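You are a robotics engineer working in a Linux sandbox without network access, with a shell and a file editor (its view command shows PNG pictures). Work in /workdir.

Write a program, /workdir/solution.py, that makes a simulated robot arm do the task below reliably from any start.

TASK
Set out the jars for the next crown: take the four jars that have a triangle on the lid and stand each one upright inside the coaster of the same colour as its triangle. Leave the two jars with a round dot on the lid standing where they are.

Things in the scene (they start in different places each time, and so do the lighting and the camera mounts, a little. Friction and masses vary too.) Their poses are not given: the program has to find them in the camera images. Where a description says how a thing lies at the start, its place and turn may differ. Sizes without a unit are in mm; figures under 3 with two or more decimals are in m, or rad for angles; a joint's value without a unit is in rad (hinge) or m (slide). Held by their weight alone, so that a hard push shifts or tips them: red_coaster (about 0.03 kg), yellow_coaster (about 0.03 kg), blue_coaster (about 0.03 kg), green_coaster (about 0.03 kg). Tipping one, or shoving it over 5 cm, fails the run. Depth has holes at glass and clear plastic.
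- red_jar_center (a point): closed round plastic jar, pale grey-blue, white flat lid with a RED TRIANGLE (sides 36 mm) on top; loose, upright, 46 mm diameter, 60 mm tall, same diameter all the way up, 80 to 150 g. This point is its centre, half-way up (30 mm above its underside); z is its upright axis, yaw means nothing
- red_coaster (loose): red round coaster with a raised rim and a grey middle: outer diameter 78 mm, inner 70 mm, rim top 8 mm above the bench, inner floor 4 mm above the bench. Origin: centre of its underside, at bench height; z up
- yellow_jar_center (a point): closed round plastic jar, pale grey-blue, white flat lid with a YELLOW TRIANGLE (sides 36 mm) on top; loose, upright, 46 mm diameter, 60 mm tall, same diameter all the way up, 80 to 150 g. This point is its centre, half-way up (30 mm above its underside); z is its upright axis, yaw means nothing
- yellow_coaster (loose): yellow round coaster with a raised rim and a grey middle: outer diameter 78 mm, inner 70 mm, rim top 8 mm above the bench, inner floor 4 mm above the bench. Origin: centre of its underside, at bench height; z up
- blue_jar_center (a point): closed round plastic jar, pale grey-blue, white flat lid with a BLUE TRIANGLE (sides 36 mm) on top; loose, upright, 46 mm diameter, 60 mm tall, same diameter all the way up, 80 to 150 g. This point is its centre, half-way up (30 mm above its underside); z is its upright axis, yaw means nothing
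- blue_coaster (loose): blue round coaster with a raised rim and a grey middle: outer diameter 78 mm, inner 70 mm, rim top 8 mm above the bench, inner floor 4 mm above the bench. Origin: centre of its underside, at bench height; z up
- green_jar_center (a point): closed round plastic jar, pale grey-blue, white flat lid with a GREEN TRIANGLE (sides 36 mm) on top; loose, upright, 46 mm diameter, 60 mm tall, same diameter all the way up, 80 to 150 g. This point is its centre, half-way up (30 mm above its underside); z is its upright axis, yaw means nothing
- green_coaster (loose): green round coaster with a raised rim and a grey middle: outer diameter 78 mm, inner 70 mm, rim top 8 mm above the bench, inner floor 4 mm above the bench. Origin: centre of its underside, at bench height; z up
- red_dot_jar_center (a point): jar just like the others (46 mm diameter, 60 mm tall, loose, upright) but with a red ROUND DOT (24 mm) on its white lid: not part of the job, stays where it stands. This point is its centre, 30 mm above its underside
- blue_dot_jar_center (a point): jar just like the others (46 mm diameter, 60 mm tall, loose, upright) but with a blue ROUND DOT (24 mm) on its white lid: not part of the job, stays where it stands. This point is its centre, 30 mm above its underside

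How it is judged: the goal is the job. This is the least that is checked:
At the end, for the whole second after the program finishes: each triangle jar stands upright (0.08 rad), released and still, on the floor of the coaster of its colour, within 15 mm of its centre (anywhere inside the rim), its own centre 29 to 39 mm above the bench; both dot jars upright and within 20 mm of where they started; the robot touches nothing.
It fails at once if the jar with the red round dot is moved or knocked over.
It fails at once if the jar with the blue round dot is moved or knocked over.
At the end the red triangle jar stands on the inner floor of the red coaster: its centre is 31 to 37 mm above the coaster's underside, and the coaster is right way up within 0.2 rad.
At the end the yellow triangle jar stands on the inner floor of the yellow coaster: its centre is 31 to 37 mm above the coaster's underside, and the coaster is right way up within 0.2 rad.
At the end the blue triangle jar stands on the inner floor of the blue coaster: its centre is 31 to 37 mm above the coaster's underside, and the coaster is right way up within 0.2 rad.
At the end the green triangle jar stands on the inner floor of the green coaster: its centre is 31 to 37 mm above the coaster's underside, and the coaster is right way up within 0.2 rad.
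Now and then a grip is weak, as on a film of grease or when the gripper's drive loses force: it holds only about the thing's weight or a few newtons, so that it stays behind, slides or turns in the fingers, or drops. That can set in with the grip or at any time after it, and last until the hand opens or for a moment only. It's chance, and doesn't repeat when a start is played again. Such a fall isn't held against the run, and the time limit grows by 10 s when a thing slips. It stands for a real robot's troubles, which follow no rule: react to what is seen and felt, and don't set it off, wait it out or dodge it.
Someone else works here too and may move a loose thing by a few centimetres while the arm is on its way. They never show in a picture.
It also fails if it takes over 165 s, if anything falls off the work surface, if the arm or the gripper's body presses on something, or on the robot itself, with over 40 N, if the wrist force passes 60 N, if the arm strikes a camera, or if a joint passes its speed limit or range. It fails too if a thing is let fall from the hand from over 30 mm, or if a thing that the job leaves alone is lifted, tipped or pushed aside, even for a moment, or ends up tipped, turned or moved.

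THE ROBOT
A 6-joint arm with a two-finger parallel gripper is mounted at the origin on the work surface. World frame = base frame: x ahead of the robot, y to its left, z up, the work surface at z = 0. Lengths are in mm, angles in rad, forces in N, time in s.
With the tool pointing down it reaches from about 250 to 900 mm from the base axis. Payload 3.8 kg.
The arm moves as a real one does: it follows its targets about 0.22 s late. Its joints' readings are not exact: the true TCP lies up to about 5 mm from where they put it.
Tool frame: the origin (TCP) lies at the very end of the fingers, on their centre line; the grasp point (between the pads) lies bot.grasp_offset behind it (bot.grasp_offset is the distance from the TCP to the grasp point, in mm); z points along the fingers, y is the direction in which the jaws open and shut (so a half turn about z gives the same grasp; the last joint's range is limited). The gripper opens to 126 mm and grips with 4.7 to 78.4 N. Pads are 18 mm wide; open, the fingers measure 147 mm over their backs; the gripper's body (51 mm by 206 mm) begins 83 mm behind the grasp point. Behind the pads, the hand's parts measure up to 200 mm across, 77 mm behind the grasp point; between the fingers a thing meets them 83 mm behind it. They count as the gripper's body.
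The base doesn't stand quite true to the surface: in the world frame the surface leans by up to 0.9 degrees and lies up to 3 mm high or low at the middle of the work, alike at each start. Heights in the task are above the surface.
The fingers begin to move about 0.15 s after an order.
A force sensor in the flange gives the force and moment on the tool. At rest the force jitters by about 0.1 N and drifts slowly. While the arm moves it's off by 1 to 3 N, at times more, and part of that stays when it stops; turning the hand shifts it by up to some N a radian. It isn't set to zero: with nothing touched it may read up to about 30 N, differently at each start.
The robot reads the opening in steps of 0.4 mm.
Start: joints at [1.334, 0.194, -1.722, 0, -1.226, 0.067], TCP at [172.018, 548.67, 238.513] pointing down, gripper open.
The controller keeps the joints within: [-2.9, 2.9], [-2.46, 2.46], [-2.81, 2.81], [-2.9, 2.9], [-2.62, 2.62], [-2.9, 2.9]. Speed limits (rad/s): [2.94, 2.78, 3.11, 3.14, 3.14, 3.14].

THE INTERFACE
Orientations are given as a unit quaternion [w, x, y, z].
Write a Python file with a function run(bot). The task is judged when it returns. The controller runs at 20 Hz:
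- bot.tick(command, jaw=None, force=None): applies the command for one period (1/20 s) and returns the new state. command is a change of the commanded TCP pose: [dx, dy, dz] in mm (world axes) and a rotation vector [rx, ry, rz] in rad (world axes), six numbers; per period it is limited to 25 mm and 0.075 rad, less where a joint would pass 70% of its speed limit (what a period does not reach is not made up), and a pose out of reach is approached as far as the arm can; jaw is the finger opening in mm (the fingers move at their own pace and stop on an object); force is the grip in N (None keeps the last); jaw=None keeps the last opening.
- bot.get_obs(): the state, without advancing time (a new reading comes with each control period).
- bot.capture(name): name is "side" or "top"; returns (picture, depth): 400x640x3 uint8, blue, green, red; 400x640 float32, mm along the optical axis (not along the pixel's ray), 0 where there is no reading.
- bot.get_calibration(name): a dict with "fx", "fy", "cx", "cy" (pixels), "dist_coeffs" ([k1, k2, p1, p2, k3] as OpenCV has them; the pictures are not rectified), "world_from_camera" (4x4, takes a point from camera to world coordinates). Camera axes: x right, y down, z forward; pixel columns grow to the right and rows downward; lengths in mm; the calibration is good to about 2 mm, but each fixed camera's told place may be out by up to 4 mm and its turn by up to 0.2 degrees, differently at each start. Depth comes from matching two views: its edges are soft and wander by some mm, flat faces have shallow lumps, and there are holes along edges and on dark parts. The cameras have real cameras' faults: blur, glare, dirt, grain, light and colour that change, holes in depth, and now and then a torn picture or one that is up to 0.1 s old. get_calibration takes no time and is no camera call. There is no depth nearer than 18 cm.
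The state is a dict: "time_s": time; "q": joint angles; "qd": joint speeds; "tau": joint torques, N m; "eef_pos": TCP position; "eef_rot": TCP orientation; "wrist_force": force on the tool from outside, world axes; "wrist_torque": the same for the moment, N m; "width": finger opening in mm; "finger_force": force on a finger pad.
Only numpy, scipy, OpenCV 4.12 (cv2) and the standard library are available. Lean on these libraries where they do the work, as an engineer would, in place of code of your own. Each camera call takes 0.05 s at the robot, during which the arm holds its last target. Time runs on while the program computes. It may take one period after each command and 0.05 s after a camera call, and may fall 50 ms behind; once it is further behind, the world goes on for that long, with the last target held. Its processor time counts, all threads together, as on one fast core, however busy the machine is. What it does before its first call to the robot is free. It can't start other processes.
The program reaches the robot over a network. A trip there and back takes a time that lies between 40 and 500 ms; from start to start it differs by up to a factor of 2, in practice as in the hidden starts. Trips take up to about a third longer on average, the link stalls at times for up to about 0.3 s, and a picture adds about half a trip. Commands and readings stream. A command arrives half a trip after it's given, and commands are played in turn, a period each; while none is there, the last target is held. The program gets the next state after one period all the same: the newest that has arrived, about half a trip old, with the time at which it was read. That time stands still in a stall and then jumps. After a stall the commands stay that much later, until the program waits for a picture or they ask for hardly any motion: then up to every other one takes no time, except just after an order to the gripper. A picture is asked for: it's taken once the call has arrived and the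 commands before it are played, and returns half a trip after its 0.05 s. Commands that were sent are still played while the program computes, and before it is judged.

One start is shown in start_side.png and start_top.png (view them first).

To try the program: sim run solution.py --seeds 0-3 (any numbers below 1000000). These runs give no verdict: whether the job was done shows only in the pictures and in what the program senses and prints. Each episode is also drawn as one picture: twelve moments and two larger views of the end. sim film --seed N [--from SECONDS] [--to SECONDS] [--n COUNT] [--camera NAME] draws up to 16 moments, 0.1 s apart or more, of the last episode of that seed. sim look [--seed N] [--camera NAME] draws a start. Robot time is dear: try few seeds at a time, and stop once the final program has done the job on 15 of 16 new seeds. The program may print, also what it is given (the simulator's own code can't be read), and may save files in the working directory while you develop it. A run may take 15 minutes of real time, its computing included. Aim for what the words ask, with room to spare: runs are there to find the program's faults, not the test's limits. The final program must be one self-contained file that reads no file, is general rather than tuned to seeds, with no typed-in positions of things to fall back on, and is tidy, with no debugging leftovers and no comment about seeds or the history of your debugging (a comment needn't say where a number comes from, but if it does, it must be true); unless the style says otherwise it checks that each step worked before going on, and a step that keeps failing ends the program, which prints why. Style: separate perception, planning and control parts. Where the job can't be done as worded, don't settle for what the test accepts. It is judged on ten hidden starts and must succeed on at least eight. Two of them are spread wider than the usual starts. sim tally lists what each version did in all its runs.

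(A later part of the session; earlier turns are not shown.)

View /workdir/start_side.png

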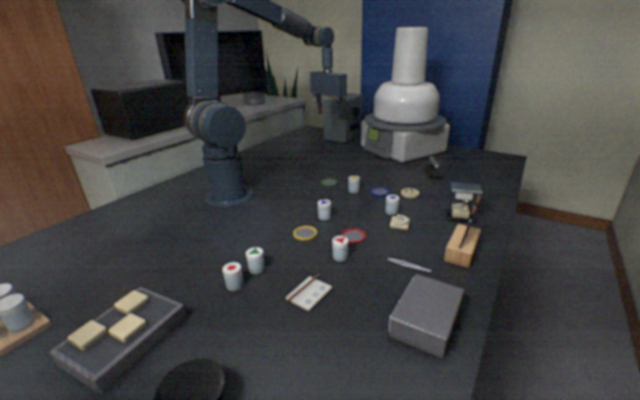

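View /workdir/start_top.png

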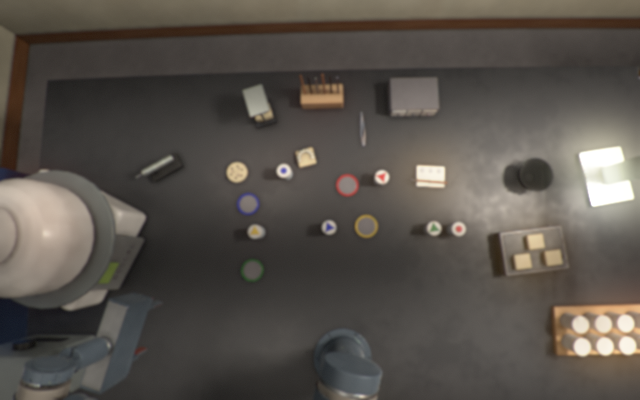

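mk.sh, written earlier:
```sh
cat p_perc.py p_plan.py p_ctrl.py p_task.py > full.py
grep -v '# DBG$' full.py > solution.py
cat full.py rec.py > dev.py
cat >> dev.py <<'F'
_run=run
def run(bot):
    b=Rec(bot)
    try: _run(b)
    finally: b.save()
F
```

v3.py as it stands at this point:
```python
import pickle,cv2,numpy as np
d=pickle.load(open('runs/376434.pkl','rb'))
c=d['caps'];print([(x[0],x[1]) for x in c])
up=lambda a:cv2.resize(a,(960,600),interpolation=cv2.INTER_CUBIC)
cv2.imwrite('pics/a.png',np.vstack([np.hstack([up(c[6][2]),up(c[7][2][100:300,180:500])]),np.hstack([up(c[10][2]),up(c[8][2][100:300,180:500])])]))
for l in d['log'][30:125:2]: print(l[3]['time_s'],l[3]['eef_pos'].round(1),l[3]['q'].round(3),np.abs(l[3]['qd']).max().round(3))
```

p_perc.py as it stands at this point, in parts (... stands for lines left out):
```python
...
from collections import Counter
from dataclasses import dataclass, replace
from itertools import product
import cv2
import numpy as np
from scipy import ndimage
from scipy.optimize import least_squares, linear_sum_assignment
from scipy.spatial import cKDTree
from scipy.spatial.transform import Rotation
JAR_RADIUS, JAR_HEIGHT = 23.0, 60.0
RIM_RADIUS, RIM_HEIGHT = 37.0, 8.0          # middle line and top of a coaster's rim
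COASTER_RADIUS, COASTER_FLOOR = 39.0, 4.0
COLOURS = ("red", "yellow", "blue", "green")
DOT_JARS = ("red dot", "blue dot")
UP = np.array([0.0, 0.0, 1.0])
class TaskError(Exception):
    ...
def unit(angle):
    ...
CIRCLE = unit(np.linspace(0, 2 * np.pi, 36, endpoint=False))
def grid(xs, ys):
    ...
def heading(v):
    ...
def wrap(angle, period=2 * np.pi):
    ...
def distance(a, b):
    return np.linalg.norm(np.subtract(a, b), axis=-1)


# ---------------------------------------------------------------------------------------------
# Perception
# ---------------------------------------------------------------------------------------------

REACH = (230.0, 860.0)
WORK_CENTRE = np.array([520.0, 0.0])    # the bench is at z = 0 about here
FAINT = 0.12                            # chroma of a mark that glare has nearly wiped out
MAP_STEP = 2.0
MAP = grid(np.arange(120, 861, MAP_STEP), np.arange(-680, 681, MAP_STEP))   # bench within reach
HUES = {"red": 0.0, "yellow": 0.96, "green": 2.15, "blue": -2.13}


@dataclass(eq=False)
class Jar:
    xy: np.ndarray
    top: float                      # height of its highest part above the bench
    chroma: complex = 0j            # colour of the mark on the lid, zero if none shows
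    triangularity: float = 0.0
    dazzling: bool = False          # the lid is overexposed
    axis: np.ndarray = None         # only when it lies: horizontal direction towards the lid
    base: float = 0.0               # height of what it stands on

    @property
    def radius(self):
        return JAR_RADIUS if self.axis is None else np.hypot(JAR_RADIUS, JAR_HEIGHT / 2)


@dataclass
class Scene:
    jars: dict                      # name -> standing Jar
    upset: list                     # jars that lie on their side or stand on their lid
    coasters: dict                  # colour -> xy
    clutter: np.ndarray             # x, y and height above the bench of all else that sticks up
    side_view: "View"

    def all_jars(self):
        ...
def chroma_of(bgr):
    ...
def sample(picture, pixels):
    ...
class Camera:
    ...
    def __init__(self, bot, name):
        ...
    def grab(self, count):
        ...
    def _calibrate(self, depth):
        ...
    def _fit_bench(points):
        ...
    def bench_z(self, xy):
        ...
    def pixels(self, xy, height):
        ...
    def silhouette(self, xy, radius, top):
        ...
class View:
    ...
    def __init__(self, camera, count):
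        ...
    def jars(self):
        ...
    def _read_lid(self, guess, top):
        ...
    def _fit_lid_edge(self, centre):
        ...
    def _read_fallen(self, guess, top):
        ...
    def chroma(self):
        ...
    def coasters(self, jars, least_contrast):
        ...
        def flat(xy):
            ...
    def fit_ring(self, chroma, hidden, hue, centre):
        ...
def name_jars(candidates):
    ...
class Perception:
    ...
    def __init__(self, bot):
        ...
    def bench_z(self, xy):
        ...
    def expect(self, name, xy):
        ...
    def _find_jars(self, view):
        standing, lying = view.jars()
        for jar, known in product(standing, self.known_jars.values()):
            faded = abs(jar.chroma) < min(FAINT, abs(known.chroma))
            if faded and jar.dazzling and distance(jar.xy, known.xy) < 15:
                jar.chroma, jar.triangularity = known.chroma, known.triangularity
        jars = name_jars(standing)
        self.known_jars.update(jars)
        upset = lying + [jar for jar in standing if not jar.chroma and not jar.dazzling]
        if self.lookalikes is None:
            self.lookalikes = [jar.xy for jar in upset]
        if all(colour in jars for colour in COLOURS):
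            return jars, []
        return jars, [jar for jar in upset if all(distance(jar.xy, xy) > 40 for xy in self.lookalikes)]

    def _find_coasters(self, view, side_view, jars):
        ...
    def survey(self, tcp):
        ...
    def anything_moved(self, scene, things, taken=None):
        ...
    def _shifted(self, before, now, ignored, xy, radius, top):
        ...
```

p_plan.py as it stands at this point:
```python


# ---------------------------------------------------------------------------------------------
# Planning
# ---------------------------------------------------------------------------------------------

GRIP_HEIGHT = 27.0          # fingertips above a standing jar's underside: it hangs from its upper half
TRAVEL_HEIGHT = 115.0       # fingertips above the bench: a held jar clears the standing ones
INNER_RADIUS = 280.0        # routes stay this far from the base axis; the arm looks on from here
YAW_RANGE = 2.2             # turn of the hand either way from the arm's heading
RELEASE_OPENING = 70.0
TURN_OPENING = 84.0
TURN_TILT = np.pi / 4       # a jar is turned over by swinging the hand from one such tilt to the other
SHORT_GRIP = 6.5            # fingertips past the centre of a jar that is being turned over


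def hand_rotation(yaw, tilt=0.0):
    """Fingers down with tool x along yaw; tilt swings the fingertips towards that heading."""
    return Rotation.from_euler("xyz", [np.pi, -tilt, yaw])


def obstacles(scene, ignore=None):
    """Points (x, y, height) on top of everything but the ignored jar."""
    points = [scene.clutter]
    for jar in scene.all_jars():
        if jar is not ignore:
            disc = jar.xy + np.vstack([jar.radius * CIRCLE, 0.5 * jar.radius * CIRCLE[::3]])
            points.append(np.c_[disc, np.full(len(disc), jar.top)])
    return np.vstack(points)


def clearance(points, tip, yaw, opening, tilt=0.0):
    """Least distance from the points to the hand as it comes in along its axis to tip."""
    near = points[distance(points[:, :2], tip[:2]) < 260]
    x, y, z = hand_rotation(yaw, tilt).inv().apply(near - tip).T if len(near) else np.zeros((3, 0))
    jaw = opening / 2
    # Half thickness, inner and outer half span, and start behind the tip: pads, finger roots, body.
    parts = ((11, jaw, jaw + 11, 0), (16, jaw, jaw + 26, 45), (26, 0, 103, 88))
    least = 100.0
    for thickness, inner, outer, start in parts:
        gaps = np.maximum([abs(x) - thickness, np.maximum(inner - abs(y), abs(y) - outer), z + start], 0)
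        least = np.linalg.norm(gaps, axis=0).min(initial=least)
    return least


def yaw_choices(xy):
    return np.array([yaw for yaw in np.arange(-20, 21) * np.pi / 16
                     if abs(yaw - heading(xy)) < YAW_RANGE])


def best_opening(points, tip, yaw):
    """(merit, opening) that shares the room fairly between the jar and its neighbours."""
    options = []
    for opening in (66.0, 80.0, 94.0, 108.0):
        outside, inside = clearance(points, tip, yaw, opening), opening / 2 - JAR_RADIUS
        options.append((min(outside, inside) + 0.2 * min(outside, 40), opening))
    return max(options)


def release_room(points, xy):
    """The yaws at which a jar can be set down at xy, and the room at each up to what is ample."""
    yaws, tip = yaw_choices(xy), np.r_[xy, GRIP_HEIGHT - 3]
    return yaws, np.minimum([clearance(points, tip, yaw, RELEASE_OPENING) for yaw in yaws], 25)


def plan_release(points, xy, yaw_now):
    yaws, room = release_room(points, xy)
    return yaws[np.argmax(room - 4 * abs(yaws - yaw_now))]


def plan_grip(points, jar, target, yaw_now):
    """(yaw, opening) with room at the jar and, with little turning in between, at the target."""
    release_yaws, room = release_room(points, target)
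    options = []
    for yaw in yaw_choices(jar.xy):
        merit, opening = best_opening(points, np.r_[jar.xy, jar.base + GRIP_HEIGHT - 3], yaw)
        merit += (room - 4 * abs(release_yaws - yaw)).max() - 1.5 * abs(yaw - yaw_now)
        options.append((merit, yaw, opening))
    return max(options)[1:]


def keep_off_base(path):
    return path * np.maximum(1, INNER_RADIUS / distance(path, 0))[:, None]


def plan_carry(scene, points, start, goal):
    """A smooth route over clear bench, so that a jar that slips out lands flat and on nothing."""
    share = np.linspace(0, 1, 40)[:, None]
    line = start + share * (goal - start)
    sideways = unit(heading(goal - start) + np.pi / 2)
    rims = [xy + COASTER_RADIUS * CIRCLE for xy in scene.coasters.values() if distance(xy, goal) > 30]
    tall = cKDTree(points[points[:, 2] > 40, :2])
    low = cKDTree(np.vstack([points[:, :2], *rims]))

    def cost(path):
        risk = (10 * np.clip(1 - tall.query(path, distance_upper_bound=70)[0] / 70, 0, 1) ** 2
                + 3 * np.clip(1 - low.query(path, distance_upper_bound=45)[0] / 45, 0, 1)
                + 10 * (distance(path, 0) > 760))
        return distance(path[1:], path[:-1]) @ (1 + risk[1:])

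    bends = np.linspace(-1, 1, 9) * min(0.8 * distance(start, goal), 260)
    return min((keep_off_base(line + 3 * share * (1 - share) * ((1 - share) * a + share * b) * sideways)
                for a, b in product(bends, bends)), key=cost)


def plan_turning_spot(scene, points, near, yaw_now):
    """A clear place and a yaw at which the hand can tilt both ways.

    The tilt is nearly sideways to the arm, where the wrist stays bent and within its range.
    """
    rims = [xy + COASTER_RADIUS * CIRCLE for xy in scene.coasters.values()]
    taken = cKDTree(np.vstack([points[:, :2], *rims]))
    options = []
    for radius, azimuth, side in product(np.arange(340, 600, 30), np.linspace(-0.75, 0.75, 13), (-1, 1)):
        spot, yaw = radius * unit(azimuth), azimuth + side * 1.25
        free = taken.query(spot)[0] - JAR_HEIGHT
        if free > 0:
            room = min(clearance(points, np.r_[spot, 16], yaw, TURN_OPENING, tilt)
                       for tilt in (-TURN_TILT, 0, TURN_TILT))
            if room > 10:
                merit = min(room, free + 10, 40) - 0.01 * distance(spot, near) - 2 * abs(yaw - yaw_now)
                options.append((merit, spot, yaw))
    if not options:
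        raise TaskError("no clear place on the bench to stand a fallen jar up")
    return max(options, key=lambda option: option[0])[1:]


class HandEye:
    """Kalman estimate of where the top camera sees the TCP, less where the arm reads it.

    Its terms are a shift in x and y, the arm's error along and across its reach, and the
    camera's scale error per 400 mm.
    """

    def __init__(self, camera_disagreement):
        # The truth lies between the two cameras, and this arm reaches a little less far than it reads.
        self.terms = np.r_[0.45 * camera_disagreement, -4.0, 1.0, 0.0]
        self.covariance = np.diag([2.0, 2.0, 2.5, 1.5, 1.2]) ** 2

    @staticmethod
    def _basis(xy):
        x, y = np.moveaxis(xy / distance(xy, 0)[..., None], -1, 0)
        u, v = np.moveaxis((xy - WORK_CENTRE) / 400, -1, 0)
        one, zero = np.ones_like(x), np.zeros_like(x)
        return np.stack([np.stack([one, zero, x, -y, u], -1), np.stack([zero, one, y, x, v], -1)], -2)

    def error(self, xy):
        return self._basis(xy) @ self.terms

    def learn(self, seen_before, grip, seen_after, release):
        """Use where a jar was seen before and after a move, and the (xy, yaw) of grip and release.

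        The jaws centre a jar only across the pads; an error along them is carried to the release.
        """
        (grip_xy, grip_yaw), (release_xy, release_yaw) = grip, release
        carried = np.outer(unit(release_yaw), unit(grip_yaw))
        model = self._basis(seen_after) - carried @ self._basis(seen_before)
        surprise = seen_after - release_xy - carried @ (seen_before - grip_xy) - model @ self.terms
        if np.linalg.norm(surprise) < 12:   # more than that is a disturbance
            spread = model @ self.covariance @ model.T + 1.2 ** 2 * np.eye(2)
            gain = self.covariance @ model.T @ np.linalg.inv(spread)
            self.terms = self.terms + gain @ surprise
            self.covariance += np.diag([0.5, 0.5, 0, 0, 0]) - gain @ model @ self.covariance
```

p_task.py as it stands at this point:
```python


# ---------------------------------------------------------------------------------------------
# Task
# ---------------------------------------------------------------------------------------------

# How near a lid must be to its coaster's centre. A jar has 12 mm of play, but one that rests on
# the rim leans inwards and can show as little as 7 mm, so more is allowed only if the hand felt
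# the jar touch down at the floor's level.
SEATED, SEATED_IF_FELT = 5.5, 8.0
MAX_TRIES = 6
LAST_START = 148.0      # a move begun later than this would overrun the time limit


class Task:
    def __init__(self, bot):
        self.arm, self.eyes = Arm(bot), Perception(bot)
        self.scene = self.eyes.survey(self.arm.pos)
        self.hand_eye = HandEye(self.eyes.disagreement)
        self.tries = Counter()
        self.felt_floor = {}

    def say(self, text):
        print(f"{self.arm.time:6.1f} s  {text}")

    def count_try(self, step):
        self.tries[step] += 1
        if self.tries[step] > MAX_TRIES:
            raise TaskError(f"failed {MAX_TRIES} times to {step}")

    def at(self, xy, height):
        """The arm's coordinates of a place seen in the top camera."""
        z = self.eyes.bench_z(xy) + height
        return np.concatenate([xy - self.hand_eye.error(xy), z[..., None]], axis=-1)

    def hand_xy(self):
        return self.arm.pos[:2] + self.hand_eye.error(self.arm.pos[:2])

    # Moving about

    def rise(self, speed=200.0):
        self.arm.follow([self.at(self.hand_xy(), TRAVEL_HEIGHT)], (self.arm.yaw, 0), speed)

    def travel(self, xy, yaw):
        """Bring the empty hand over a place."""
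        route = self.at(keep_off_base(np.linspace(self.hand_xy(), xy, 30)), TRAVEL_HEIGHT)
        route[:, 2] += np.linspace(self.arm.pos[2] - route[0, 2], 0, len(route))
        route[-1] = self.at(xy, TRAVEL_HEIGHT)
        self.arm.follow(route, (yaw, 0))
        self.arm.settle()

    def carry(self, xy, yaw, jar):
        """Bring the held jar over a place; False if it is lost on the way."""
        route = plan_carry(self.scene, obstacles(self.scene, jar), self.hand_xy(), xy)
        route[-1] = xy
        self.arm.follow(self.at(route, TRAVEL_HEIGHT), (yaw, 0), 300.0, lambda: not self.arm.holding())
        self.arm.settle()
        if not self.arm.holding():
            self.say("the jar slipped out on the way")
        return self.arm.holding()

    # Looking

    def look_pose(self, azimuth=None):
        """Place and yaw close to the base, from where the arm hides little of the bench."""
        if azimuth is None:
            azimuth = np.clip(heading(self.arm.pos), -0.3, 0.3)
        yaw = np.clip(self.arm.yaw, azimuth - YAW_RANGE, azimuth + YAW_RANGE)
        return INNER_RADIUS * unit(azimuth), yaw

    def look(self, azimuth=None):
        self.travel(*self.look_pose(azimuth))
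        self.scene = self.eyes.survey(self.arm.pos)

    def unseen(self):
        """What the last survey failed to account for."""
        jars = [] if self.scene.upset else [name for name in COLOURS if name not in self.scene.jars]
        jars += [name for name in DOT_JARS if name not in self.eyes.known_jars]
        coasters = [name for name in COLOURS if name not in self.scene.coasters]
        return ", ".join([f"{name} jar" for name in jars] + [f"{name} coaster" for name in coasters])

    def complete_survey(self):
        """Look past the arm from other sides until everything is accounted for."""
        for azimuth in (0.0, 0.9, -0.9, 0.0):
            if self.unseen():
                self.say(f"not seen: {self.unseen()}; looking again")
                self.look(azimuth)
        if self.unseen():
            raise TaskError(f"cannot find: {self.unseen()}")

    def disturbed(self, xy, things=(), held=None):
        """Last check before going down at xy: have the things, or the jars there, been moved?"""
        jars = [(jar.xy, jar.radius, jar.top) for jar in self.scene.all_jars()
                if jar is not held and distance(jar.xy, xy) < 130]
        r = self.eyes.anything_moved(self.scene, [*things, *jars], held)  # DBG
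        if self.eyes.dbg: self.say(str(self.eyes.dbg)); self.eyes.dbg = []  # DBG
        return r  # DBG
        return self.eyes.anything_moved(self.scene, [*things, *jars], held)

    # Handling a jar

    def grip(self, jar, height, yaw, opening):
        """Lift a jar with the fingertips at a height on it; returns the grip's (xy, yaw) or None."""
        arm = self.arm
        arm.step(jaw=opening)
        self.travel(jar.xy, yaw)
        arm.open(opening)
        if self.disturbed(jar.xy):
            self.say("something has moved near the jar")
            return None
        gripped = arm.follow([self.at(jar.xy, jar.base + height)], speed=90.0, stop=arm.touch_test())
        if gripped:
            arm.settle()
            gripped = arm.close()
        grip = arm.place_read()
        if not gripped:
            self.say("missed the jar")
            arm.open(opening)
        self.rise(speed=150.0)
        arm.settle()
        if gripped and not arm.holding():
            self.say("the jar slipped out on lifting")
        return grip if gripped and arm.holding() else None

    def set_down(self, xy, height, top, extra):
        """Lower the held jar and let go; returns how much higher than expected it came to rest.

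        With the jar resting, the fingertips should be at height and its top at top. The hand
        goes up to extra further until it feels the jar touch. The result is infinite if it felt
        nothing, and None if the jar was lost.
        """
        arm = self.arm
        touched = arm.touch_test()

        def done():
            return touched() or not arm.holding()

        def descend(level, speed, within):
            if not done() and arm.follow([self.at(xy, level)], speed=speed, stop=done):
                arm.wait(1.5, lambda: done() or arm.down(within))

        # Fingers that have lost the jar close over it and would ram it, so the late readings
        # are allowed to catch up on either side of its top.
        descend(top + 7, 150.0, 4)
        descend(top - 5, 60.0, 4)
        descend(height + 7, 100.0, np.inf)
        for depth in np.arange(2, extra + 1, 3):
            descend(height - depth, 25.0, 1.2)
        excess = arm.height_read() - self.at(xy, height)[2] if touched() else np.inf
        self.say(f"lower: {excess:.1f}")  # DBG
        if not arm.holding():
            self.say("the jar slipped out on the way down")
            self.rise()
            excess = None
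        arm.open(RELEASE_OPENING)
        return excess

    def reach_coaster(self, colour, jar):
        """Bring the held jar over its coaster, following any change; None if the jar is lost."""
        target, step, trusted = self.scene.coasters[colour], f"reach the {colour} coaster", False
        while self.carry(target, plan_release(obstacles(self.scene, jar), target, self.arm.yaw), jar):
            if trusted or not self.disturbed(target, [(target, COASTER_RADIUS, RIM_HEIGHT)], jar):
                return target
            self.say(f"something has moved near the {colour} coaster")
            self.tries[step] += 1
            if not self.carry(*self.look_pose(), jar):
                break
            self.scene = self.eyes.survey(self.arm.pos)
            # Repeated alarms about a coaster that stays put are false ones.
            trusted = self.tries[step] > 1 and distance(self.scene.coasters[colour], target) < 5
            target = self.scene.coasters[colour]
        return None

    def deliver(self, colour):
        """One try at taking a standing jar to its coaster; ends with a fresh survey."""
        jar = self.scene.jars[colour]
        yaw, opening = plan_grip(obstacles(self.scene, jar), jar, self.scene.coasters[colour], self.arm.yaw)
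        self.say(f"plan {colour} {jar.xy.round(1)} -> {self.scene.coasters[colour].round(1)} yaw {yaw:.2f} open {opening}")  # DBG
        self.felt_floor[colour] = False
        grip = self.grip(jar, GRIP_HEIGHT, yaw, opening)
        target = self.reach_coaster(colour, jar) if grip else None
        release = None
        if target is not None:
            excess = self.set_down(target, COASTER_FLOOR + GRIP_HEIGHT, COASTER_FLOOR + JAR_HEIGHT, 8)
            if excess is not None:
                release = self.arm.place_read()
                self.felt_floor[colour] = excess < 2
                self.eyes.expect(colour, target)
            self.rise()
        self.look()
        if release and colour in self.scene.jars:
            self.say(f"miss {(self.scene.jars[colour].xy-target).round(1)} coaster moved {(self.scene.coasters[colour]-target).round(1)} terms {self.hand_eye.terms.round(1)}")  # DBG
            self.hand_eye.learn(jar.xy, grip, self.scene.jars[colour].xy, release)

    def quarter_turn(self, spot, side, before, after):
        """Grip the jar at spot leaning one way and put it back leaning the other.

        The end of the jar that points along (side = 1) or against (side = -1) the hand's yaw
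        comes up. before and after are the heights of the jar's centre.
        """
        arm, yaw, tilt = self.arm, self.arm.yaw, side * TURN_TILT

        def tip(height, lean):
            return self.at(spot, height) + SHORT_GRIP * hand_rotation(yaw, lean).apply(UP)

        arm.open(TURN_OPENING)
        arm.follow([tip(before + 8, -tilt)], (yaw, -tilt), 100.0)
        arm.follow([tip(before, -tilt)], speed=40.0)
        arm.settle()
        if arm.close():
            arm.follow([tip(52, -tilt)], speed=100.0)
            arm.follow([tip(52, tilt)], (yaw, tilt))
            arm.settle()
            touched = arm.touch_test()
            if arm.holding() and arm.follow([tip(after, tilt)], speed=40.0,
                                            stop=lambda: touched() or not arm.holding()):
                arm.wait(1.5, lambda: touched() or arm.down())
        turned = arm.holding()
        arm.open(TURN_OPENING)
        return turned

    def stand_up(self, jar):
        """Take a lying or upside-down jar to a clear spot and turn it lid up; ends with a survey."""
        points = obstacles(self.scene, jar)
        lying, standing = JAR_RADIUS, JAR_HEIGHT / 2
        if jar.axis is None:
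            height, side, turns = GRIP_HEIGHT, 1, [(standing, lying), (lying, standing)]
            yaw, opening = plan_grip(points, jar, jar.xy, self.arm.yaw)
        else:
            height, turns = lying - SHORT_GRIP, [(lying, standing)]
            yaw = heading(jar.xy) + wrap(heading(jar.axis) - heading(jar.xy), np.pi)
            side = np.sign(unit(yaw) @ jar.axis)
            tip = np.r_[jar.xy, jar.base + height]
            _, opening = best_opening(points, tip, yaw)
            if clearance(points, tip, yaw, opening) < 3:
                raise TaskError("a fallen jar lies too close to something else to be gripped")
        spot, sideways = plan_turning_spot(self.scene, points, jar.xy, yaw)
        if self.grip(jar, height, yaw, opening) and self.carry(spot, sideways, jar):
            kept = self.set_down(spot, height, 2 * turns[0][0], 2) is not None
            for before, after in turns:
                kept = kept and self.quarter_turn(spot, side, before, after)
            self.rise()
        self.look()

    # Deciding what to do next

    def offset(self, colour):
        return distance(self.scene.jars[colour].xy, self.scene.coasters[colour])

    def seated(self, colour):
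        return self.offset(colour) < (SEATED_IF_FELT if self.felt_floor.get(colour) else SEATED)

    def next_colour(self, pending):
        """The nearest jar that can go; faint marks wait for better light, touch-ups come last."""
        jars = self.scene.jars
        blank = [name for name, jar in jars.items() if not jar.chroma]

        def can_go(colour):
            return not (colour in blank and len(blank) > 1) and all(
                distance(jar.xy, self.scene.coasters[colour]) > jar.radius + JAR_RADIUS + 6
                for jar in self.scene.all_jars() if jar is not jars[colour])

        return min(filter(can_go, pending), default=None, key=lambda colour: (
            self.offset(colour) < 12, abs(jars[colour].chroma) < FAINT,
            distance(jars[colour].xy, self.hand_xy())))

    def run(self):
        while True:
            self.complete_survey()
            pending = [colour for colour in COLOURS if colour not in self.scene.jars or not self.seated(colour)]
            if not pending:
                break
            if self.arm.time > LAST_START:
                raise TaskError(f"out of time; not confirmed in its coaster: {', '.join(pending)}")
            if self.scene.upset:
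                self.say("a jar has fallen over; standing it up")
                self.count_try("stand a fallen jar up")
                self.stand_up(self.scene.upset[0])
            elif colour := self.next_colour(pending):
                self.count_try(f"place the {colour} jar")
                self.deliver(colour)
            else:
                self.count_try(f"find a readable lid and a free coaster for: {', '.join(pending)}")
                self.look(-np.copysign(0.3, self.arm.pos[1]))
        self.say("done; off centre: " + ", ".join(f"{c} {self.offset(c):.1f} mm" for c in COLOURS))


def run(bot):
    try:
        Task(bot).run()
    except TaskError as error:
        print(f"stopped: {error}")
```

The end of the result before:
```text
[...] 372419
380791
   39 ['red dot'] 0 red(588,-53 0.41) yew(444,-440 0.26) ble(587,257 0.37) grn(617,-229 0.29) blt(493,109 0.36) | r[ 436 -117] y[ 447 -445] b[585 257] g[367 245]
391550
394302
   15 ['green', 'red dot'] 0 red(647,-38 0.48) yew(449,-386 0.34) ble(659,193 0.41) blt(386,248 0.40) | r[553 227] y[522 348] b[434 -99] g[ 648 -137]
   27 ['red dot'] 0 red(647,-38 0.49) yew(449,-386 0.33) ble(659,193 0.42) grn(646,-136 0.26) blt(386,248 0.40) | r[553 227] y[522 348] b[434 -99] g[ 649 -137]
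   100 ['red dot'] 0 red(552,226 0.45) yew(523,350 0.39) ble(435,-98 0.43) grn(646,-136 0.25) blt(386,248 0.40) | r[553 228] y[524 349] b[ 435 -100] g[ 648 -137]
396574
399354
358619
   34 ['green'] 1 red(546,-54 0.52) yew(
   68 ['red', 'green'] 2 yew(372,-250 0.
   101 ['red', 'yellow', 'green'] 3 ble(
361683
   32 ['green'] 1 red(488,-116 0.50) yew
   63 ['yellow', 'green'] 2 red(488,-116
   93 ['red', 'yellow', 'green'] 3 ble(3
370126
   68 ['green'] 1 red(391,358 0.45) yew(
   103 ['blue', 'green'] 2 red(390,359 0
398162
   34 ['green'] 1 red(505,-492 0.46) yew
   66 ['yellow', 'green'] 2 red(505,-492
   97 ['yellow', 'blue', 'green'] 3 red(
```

```bash
cd /workdir; cat > v10.py <<'E'
exec(open('load.py').read().replace('runs/','b1/'))
ims=[]
for k,ts,n in ((367976,(95,165),'blue dot'),(380791,(39,),'red dot'),(394302,(15,27,100),'red dot')):
    d=load(k)
    for p,s,j,t in surveys(d):
        if round(t) in ts:
            print(k,t,p.known_jars[n].xy.round())
            im=d['caps'][j][2].copy();u=p.top.pixels(p.known_jars[n].xy[None],60)[0];cv2.circle(im,(int(u[0]),int(u[1])),13,(0,0,255));ims.append(cv2.resize(im[110:400,170:500],None,fx=1.8,fy=1.8))
cv2.imwrite('pics/a.png',np.vstack([np.hstack(ims[:3]),np.hstack(ims[3:])]))
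E
python3 v10.py
```

View /workdir/pics/a.png

```text
367976 95.275 [362. 209.]
367976 165.2167 [362. 209.]
380791 38.6917 [245. 268.]
394302 14.9417 [346. -33.]
394302 27.2833 [346. -33.]
394302 99.775 [346. -33.]
```

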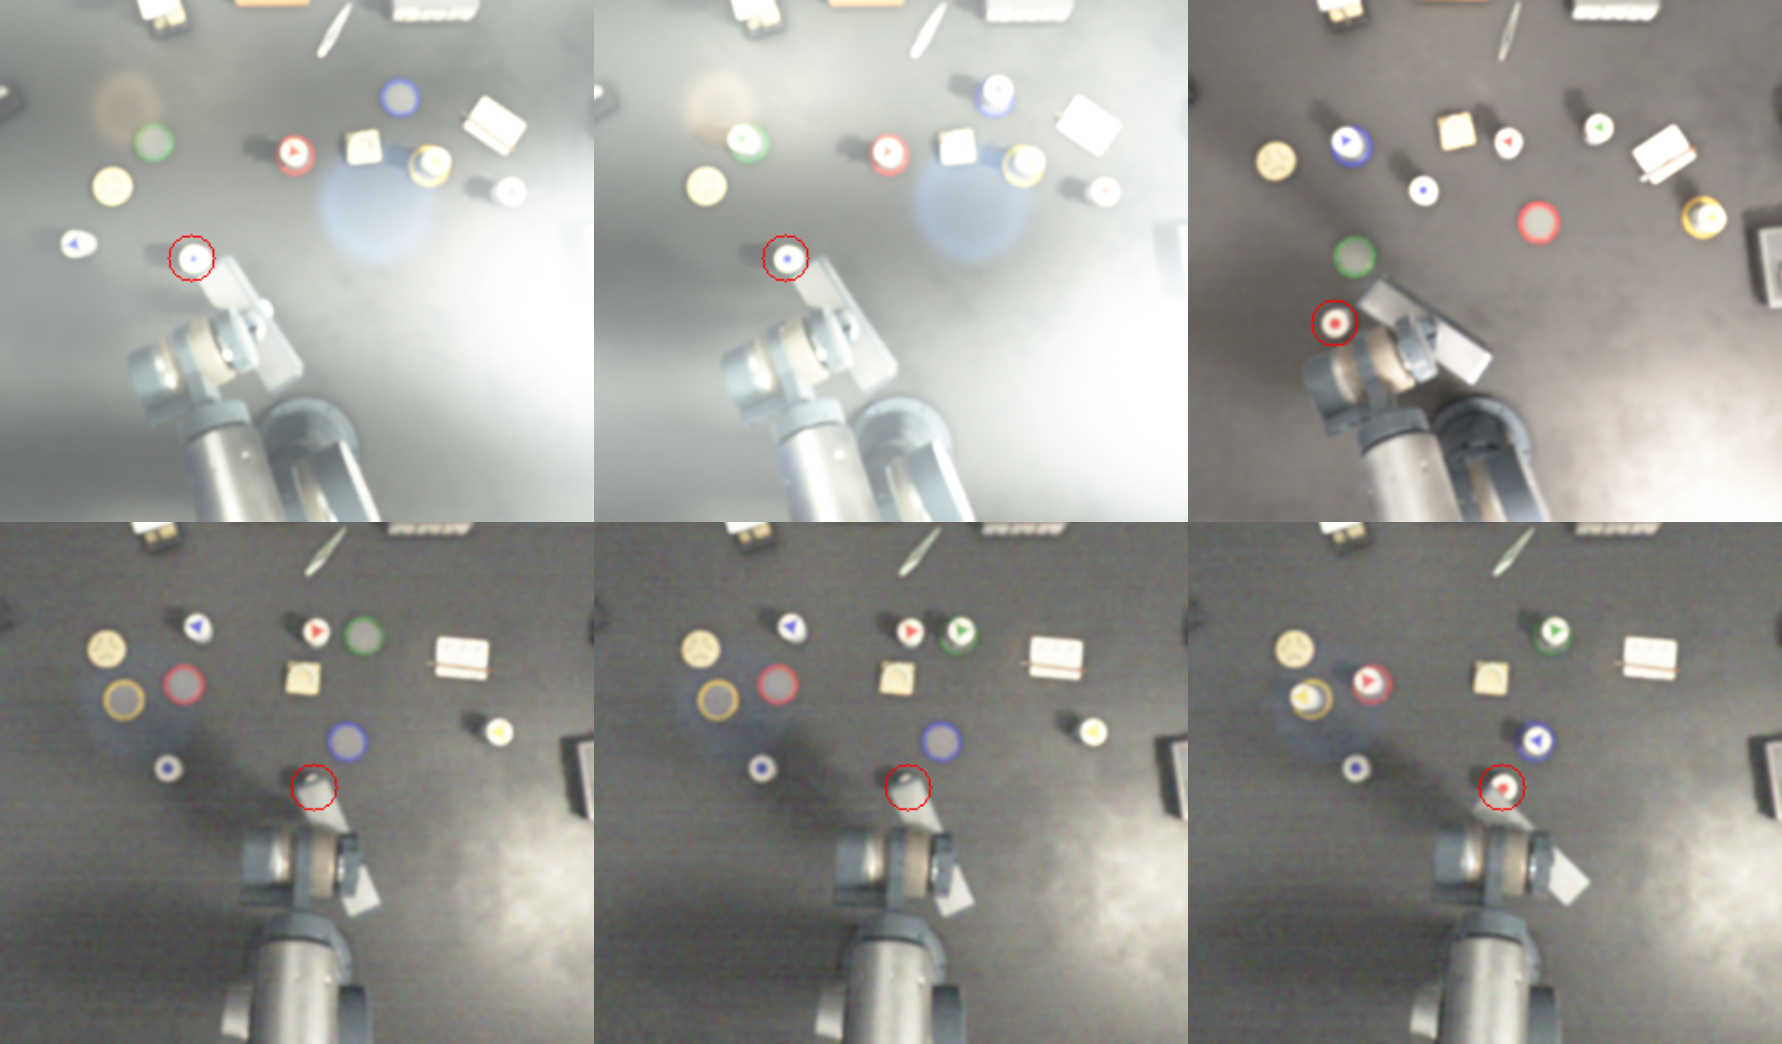

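```bash
cd /workdir; python3 - <<'E'
def sub(s,a,b):
    assert a in s,a
    return s.replace(a,b)
s=open('p_perc.py').read()
s=sub(s,"        self.known_jars.update(jars)\n","""        self.known_jars.update(jars)
        jars.update({name: jar for name, jar in self.known_jars.items() if name in DOT_JARS})
""")
s=sub(s,"    jars: dict                      # name -> standing Jar","    jars: dict                      # name -> standing Jar; a hidden dot jar is where it last was")
open('p_perc.py','w').write(s)
s=open('p_plan.py').read()
s=sub(s,"def plan_turning_spot",'''def plan_look(things, eye, hand_xy, yaw_now, azimuths):
    """A place near the base and a yaw, quick to reach, where the arm hides no thing from the eye."""
    span = np.linspace(-1, 1, 7)[:, None]
    options = []
    for azimuth, turn in product(azimuths, np.linspace(-1.2, 1.2, 7)):
        xy = INNER_RADIUS * unit(azimuth)
        yaw = np.clip(yaw_now + turn, azimuth - YAW_RANGE, azimuth + YAW_RANGE)
        body = xy + 103 * span * unit(yaw + np.pi / 2)
        wrist = xy + (30 + 70 * span) * unit(azimuth + np.pi / 2)
        shadow = np.vstack([eye[:2] + (part - eye[:2]) * eye[2] / (eye[2] - TRAVEL_HEIGHT - height)
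                            for part, height in ((body, 150), (wrist, 330))])
        gaps = distance(things[:, None], shadow).min(axis=1)
        seconds = max(distance(xy, hand_xy) / 400, abs(yaw - yaw_now)) + 0.2 * abs(yaw - yaw_now)
        options.append((seconds + np.maximum(105 - gaps, 0).sum() / 10, xy, yaw))
    return min(options, key=lambda option: option[0])[1:]


def plan_turning_spot''')
open('p_plan.py','w').write(s)
s=open('p_task.py').read()
a=s.index("    def look_pose"); b=s.index("    def unseen")
s=s[:a]+'''    def look_pose(self, azimuth=None):
        things = [jar.xy for jar in self.eyes.known_jars.values()] + list(self.scene.coasters.values())
        azimuths = np.linspace(-0.8, 0.6, 8) if azimuth is None else [azimuth]
        return plan_look(np.array([self.hand_xy(), *things]), self.eyes.top.origin,
                         self.hand_xy(), self.arm.yaw, azimuths)

    def look(self, azimuth=None):
        self.travel(*self.look_pose(azimuth))
        self.scene = self.eyes.survey(self.arm.pos)

'''+s[b:]
s=sub(s,"if name not in self.eyes.known_jars]","if name not in self.scene.jars]")
s=sub(s,"(0.0, 0.9, -0.9, 0.0)","(-0.8, 0.8, 0.0, -0.8)")
s=sub(s,"        for azimuth in (-0.8, 0.8, 0.0, -0.8):","        away = -np.copysign(0.8, self.arm.pos[1])\n        for azimuth in (away, -away, 0.0, away):")
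s=sub(s,"self.look(-np.copysign(0.3, self.arm.pos[1]))","self.look(-np.copysign(0.6, self.arm.pos[1]))")
open('p_task.py','w').write(s)
E
sh mk.sh; rm -f runs/*; sim run dev.py --seeds 0,2,3,5,10,11,17,20 | grep -v "drawn" | cut -c1-190
```

```text
seed 0: ran (65.39 s, 2.42 s of it while the program computed)
  peaks (forces smoothed over 0.04 s; joint_speed as a share of its limit): {'wrist_N': 24.93, 'joint_speed': 0.42}
  printed:
       0.0 s  plan green [489.2 267.1] -> [604.4 -28.7] yaw -0.59 open 108.0
      13.7 s  lower: 1.2
      16.8 s  miss [1.5 3. ] coaster moved [0.9 0.1] terms [ 2.   0.2 -4.   1.   0. ]
      16.8 s  plan yellow [485.1 -14.4] -> [ 555.5 -292.6] yaw -0.20 open 108.0
      26.0 s  [([473.0, -203.0], 46)]
      29.0 s  lower: 1.0
      32.3 s  miss [0.4 1. ] coaster moved [ 0.6 -0.7] terms [ 2.8  1.4 -3.7  1.4 -0.3]
      32.3 s  plan blue [ 472.5 -203.2] -> [520.  102.1] yaw -0.39 open 108.0
      44.5 s  lower: 0.7
      47.4 s  miss [0.8 0. ] coaster moved [1.4 0.8] terms [ 2.8  1.5 -3.9  1.5 -0.3]
      47.4 s  plan red [563.6 235.4] -> [ 578.8 -146.6] yaw -1.18 open 108.0
      59.8 s  lower: 6.9
      62.8 s  miss [1.6 0.6] coaster moved [ 2.7 -0.2] terms [ 3.   1.5 -4.1  1.3 -0.4]
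      62.8 s  done; off centre: red 1.4 mm, yellow 1.7 mm, blue 1.0 mm, green 3.1 mm
    saved 376434
seed 2: ran (81.02 s, 3.32 s of it while the program computed)
  peaks (forces smoothed over 0.04 s; joint_speed as a share of its limit): {'wrist_N': 25.71, 'joint_speed': 0.47}; upsets: ['red_jar was moved 19 mm at 60.5 s']
  printed:
       0.0 s  plan yellow [421.2  74.3] -> [540.3 -59.3] yaw 1.18 open 108.0
      13.1 s  lower: 2.5
      16.1 s  miss [ 5.  -2.1] coaster moved [ 1.1 -0.7] terms [ 0.1  1.6 -4.   1.   0. ]
      16.1 s  plan blue [ 580.9 -144.4] -> [639.7 303.7] yaw 1.37 open 108.0
      23.4 s  the jar slipped out on lifting
      25.2 s  plan blue [ 579.3 -143.4] -> [639.8 303.6] yaw 1.37 open 108.0
      38.5 s  lower: 0.0
      41.9 s  miss [ 0.5 -1.2] coaster moved [0.4 0.4] terms [ 2.2  0.8 -1.7  0.8 -0.1]
      41.9 s  plan green [606.7 125.4] -> [378.4 351. ] yaw 2.16 open 108.0
      54.6 s  lower: 1.4
      57.6 s  miss [ 1.4 -0.9] coaster moved [-0.   0.4] terms [ 2.7  0.7 -2.   0.7 -0.4]
      57.6 s  plan red [ 350.2 -414.2] -> [ 421.2 -289.2] yaw 1.18 open 108.0
      61.5 s  [([350.0, -414.0], 663, 0.634, 0.789, 0.983, [4, 1]), ([350.0, -414.0], 663, 0.632, 0.787, 0.982, [4, 1])]
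      61.5 s  something has moved near the jar
      63.6 s  plan red [ 366.6 -423.4] -> [ 421.3 -289.2] yaw 1.18 open 108.0
      75.3 s  lower: 0.7
      78.1 s  miss [ 0.1 -0.2] coaster moved [ 0.3 -1.1] terms [ 2.8  0.6 -2.3  0.5 -0.6]
      78.1 s  done; off centre: red 0.9 mm, yellow 4.3 mm, blue 1.6 mm, green 1.8 mm
    saved 370727
seed 3: ran (68.53 s, 3.12 s of it while the program computed)
  peaks (forces smoothed over 0.04 s; joint_speed as a share of its limit): {'wrist_N': 25.12, 'joint_speed': 0.3}; upsets: ['red_jar was moved 25 mm at 3.0 s']
  printed:
       0.0 s  plan yellow [517.1 228.1] -> [503.1 319.5] yaw 1.18 open 108.0
       4.1 s  [([446.0, 163.0], 392, 0.795, 0.903, 0.994, [-3, 0]), ([446.0, 163.0], 392, 0.795, 0.902, 0.994, [-3, 0])]
       4.1 s  something has moved near the jar
       6.5 s  plan red [432.8 184. ] -> [ 486.9 -192.7] yaw 0.98 open 108.0
      19.0 s  lower: -0.1
      21.8 s  miss [ 3.3 -1.9] coaster moved [ 0.5 -0.6] terms [-2.3  1.1 -4.   1.   0. ]
      21.8 s  plan green [437.1 -53.7] -> [632.3  81.6] yaw 0.59 open 108.0
      33.3 s  lower: 0.6
      36.5 s  miss [ 1.5 -1.4] coaster moved [0.7 0. ] terms [-0.6 -0.  -2.7  1.2 -0.3]
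      36.5 s  plan yellow [517.1 228.2] -> [503.1 319.5] yaw 0.59 open 108.0
      44.9 s  [([503.0, 320.0], 102, 0.86, 0.884, 0.884, [1, 0])]
      47.6 s  lower: 0.9
      50.7 s  miss [0.3 0.5] coaster moved [0.4 0.1] terms [-0.4 -1.1 -3.1  0.5 -0.3]
      50.7 s  plan blue [ 607.5 -123.8] -> [ 377.9 -234.3] yaw -0.79 open 108.0
      63.2 s  lower: 1.1
      65.8 s  miss [0.2 0.1] coaster moved [ 0.1 -1. ] terms [-0.4 -1.1 -3.2  0.4 -0.4]
      65.8 s  done; off centre: red 3.2 mm, yellow 0.4 mm, blue 1.1 mm, green 1.5 mm
    saved 383971
seed 5: ran (73.9 s, 2.39 s of it while the program computed)
  peaks (forces smoothed over 0.04 s; joint_speed as a share of its limit): {'wrist_N': 27.73, 'joint_speed': 0.39}
  printed:
       0.0 s  plan red [390.5 358.9] -> [396.9 202.6] yaw 1.18 open 108.0
      14.0 s  lower: 1.1
      16.8 s  miss [-0.5  1.2] coaster moved [0.1 0.7] terms [-0.2 -0.7 -4.   1.   0. ]
      16.8 s  plan yellow [ 385.  -193.4] -> [ 469.7 -267.5] yaw 1.18 open 108.0
      30.1 s  lower: 0.6
      33.1 s  miss [-1.5 -0.1] coaster moved [ 0.1 -1. ] terms [-0.6 -0.5 -4.5  1.2 -0. ]
      33.1 s  plan green [675.6 -88.5] -> [546.3 299.8] yaw 1.77 open 108.0
      46.2 s  [([511.0, 176.0], 407, 0.903, 0.903, 0.903, [0, 0])]
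      49.4 s  lower: 0.3
      52.7 s  miss [1.6 0.8] coaster moved [0.5 0.6] terms [-0.9 -0.4 -5.2  0.8 -0.1]
      52.7 s  plan blue [647.2 241.2] -> [ 622.4 -288.7] yaw 1.77 open 108.0
      57.0 s  [([548.0, 301.0], 368, 0.899, 0.918, 0.918, [0, -1])]
      67.5 s  lower: 1.2
      70.9 s  miss [0.6 0. ] coaster moved [ 0.1 -0.7] terms [-0.7  0.3 -4.8  0.7  0. ]
      70.9 s  done; off centre: red 0.4 mm, yellow 1.9 mm, blue 0.9 mm, green 1.5 mm
    saved 370126
seed 10: ran (71.23 s, 2.39 s of it while the program computed)
  peaks (forces smoothed over 0.04 s; joint_speed as a share of its limit): {'wrist_N': 24.42, 'joint_speed': 0.31}
  printed:
       0.0 s  plan green [363.1 446.5] -> [ 399.1 -172.3] yaw 1.18 open 108.0
      15.4 s  lower: 3.2
      18.1 s  miss [-1.8  1.9] coaster moved [ 0.1 -0.8] terms [ 1.5 -3.4 -4.   1.   0. ]
      18.1 s  plan yellow [ 521.8 -392.3] -> [ 516.5 -278.2] yaw 1.18 open 108.0
      30.9 s  lower: 0.8
      34.2 s  miss [-1.2  0.7] coaster moved [ 0.5 -0.8] terms [ 0.7 -3.  -5.1  0.9  0.2]
      34.2 s  plan red [ 612.7 -176.8] -> [546.1   5.3] yaw 1.18 open 108.0
      48.8 s  lower: 0.6
      51.9 s  miss [-0.1 -0.4] coaster moved [ 1.  -0.1] terms [ 0.1 -2.8 -5.3  0.7  0.1]
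      51.9 s  plan blue [564.9 206.7] -> [443.2 -68. ] yaw 1.57 open 108.0
      65.4 s  lower: 1.7
      68.2 s  miss [ 1.6 -0.2] coaster moved [ 0.6 -0.6] terms [ 0.1 -2.8 -5.3  0.7  0.1]
      68.2 s  done; off centre: red 1.1 mm, yellow 2.2 mm, blue 1.1 mm, green 3.5 mm
    saved 396574
seed 11: ran (71.08 s, 2.67 s of it while the program computed)
  peaks (forces smoothed over 0.04 s; joint_speed as a share of its limit): {'wrist_N': 21.8, 'joint_speed': 0.35}
  printed:
       0.0 s  plan blue [392. 440.] -> [ 686.5 -201.9] yaw 1.18 open 108.0
      12.7 s  [([687.0, -202.0], 683, 0.948, 0.948, 0.948, [0, 0])]
      15.8 s  lower: 1.0
      19.3 s  miss [-1.5  2.2] coaster moved [ 0.1 -1. ] terms [-1.4 -0.6 -4.   1.   0. ]
      19.3 s  plan green [444.8 -24.4] -> [601.3 304.4] yaw 1.18 open 108.0
      33.1 s  lower: 0.1
      36.6 s  miss [-1.9  1.4] coaster moved [0.7 0.1] terms [-2.  -0.3 -5.2  1.1 -0.2]
      36.6 s  plan red [580.4 189.8] -> [569.3  15.2] yaw 1.18 open 108.0
      40.5 s  [([580.0, 190.0], 409, 0.938, 0.938, 0.938, [0, 0])]
      49.4 s  lower: 1.0
      52.5 s  miss [-0.1  0.1] coaster moved [ 0.8 -0.4] terms [-3.   0.1 -5.1  1.9  0.3]
      52.5 s  plan yellow [ 448.1 -135.6] -> [ 546.4 -255.4] yaw 1.57 open 108.0
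      65.1 s  lower: 0.6
      68.2 s  miss [-0.1 -0. ] coaster moved [-1.5 -1.2] terms [-3.1  0.1 -5.2  1.9  0.3]
      68.2 s  done; off centre: red 1.1 mm, yellow 1.8 mm, blue 3.4 mm, green 3.4 mm
    saved 367976
seed 17: ran (76.62 s, 2.02 s of it while the program computed)
  peaks (forces smoothed over 0.04 s; joint_speed as a share of its limit): {'wrist_N': 21.92, 'joint_speed': 0.42}
  printed:
       0.0 s  plan red [ 448.6 -178.5] -> [474.3 239. ] yaw 1.77 open 108.0
      16.1 s  lower: 0.6
      19.2 s  miss [-2.4 -1.1] coaster moved [0.3 0.6] terms [-1.9  3.9 -4.   1.   0. ]
      19.2 s  plan blue [ 494.4 -249.8] -> [353.1 438.7] yaw 1.37 open 108.0
      34.1 s  lower: 0.5
      37.3 s  miss [-0.5  0. ] coaster moved [0.1 0.4] terms [-3.4  3.6 -5.2  1.3  0.3]
      37.3 s  plan yellow [ 421.  -321.5] -> [525.9  58.5] yaw 1.37 open 108.0
      53.4 s  lower: 0.4
      56.4 s  miss [-0.1  0.1] coaster moved [0.9 0. ] terms [-3.5  3.8 -5.3  1.7  0.3]
      56.4 s  plan green [ 623.8 -184.5] -> [608.2 319.3] yaw 1.37 open 108.0
      70.3 s  lower: 0.3
      73.8 s  miss [ 0.1 -0.5] coaster moved [0.8 0.5] terms [-3.7  4.  -5.4  1.6  0.3]
      73.8 s  done; off centre: red 3.2 mm, yellow 1.1 mm, blue 0.7 mm, green 1.2 mm
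    saved 399354
seed 20: ran (69.63 s, 2.95 s of it while the program computed)
  peaks (forces smoothed over 0.04 s; joint_speed as a share of its limit): {'wrist_N': 24.14, 'joint_speed': 0.4}; upsets: ['red_jar was moved 26 mm at 3.3 s']
  printed:
       0.0 s  plan red [461.9 215.4] -> [535.6  40.2] yaw 0.79 open 108.0
       4.3 s  [([462.0, 215.0], 365, 0.563, 0.761, 0.955, [-2, -3]), ([462.0, 215.0], 365, 0.562, 0.76, 0.955, [-2, -3])]
       4.3 s  something has moved near the jar
       6.6 s  plan red [440.7 231. ] -> [535.5  40.3] yaw 0.79 open 108.0
      18.2 s  lower: 0.3
      21.0 s  miss [ 3.8 -2.8] coaster moved [ 0.9 -0.3] terms [-2.   3.3 -4.   1.   0. ]
      21.0 s  plan blue [472.8 -51.7] -> [ 553.4 -114.9] yaw 0.79 open 108.0
      32.2 s  lower: 0.6
      35.3 s  miss [ 1.2 -0.6] coaster moved [ 0.9 -0.9] terms [-0.3  1.6 -2.2  0.4 -0.1]
      35.3 s  plan yellow [ 413.9 -298.7] -> [384.5 327.6] yaw 1.18 open 108.0
      48.2 s  lower: 2.3
      51.0 s  miss [-1.7 -2.4] coaster moved [0.2 0.1] terms [ 0.   1.3 -1.7  0.5  0. ]
      51.0 s  plan green [ 512. -248.] -> [646.7 120.5] yaw 1.18 open 108.0
      63.7 s  lower: 1.3
      67.0 s  miss [0.7 0.5] coaster moved [0.8 0.4] terms [-0.1  0.3 -3.1  0.9 -0.4]
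      67.0 s  done; off centre: red 4.1 mm, yellow 3.3 mm, blue 0.6 mm, green 0.1 mm
    saved 392320
8 run
```

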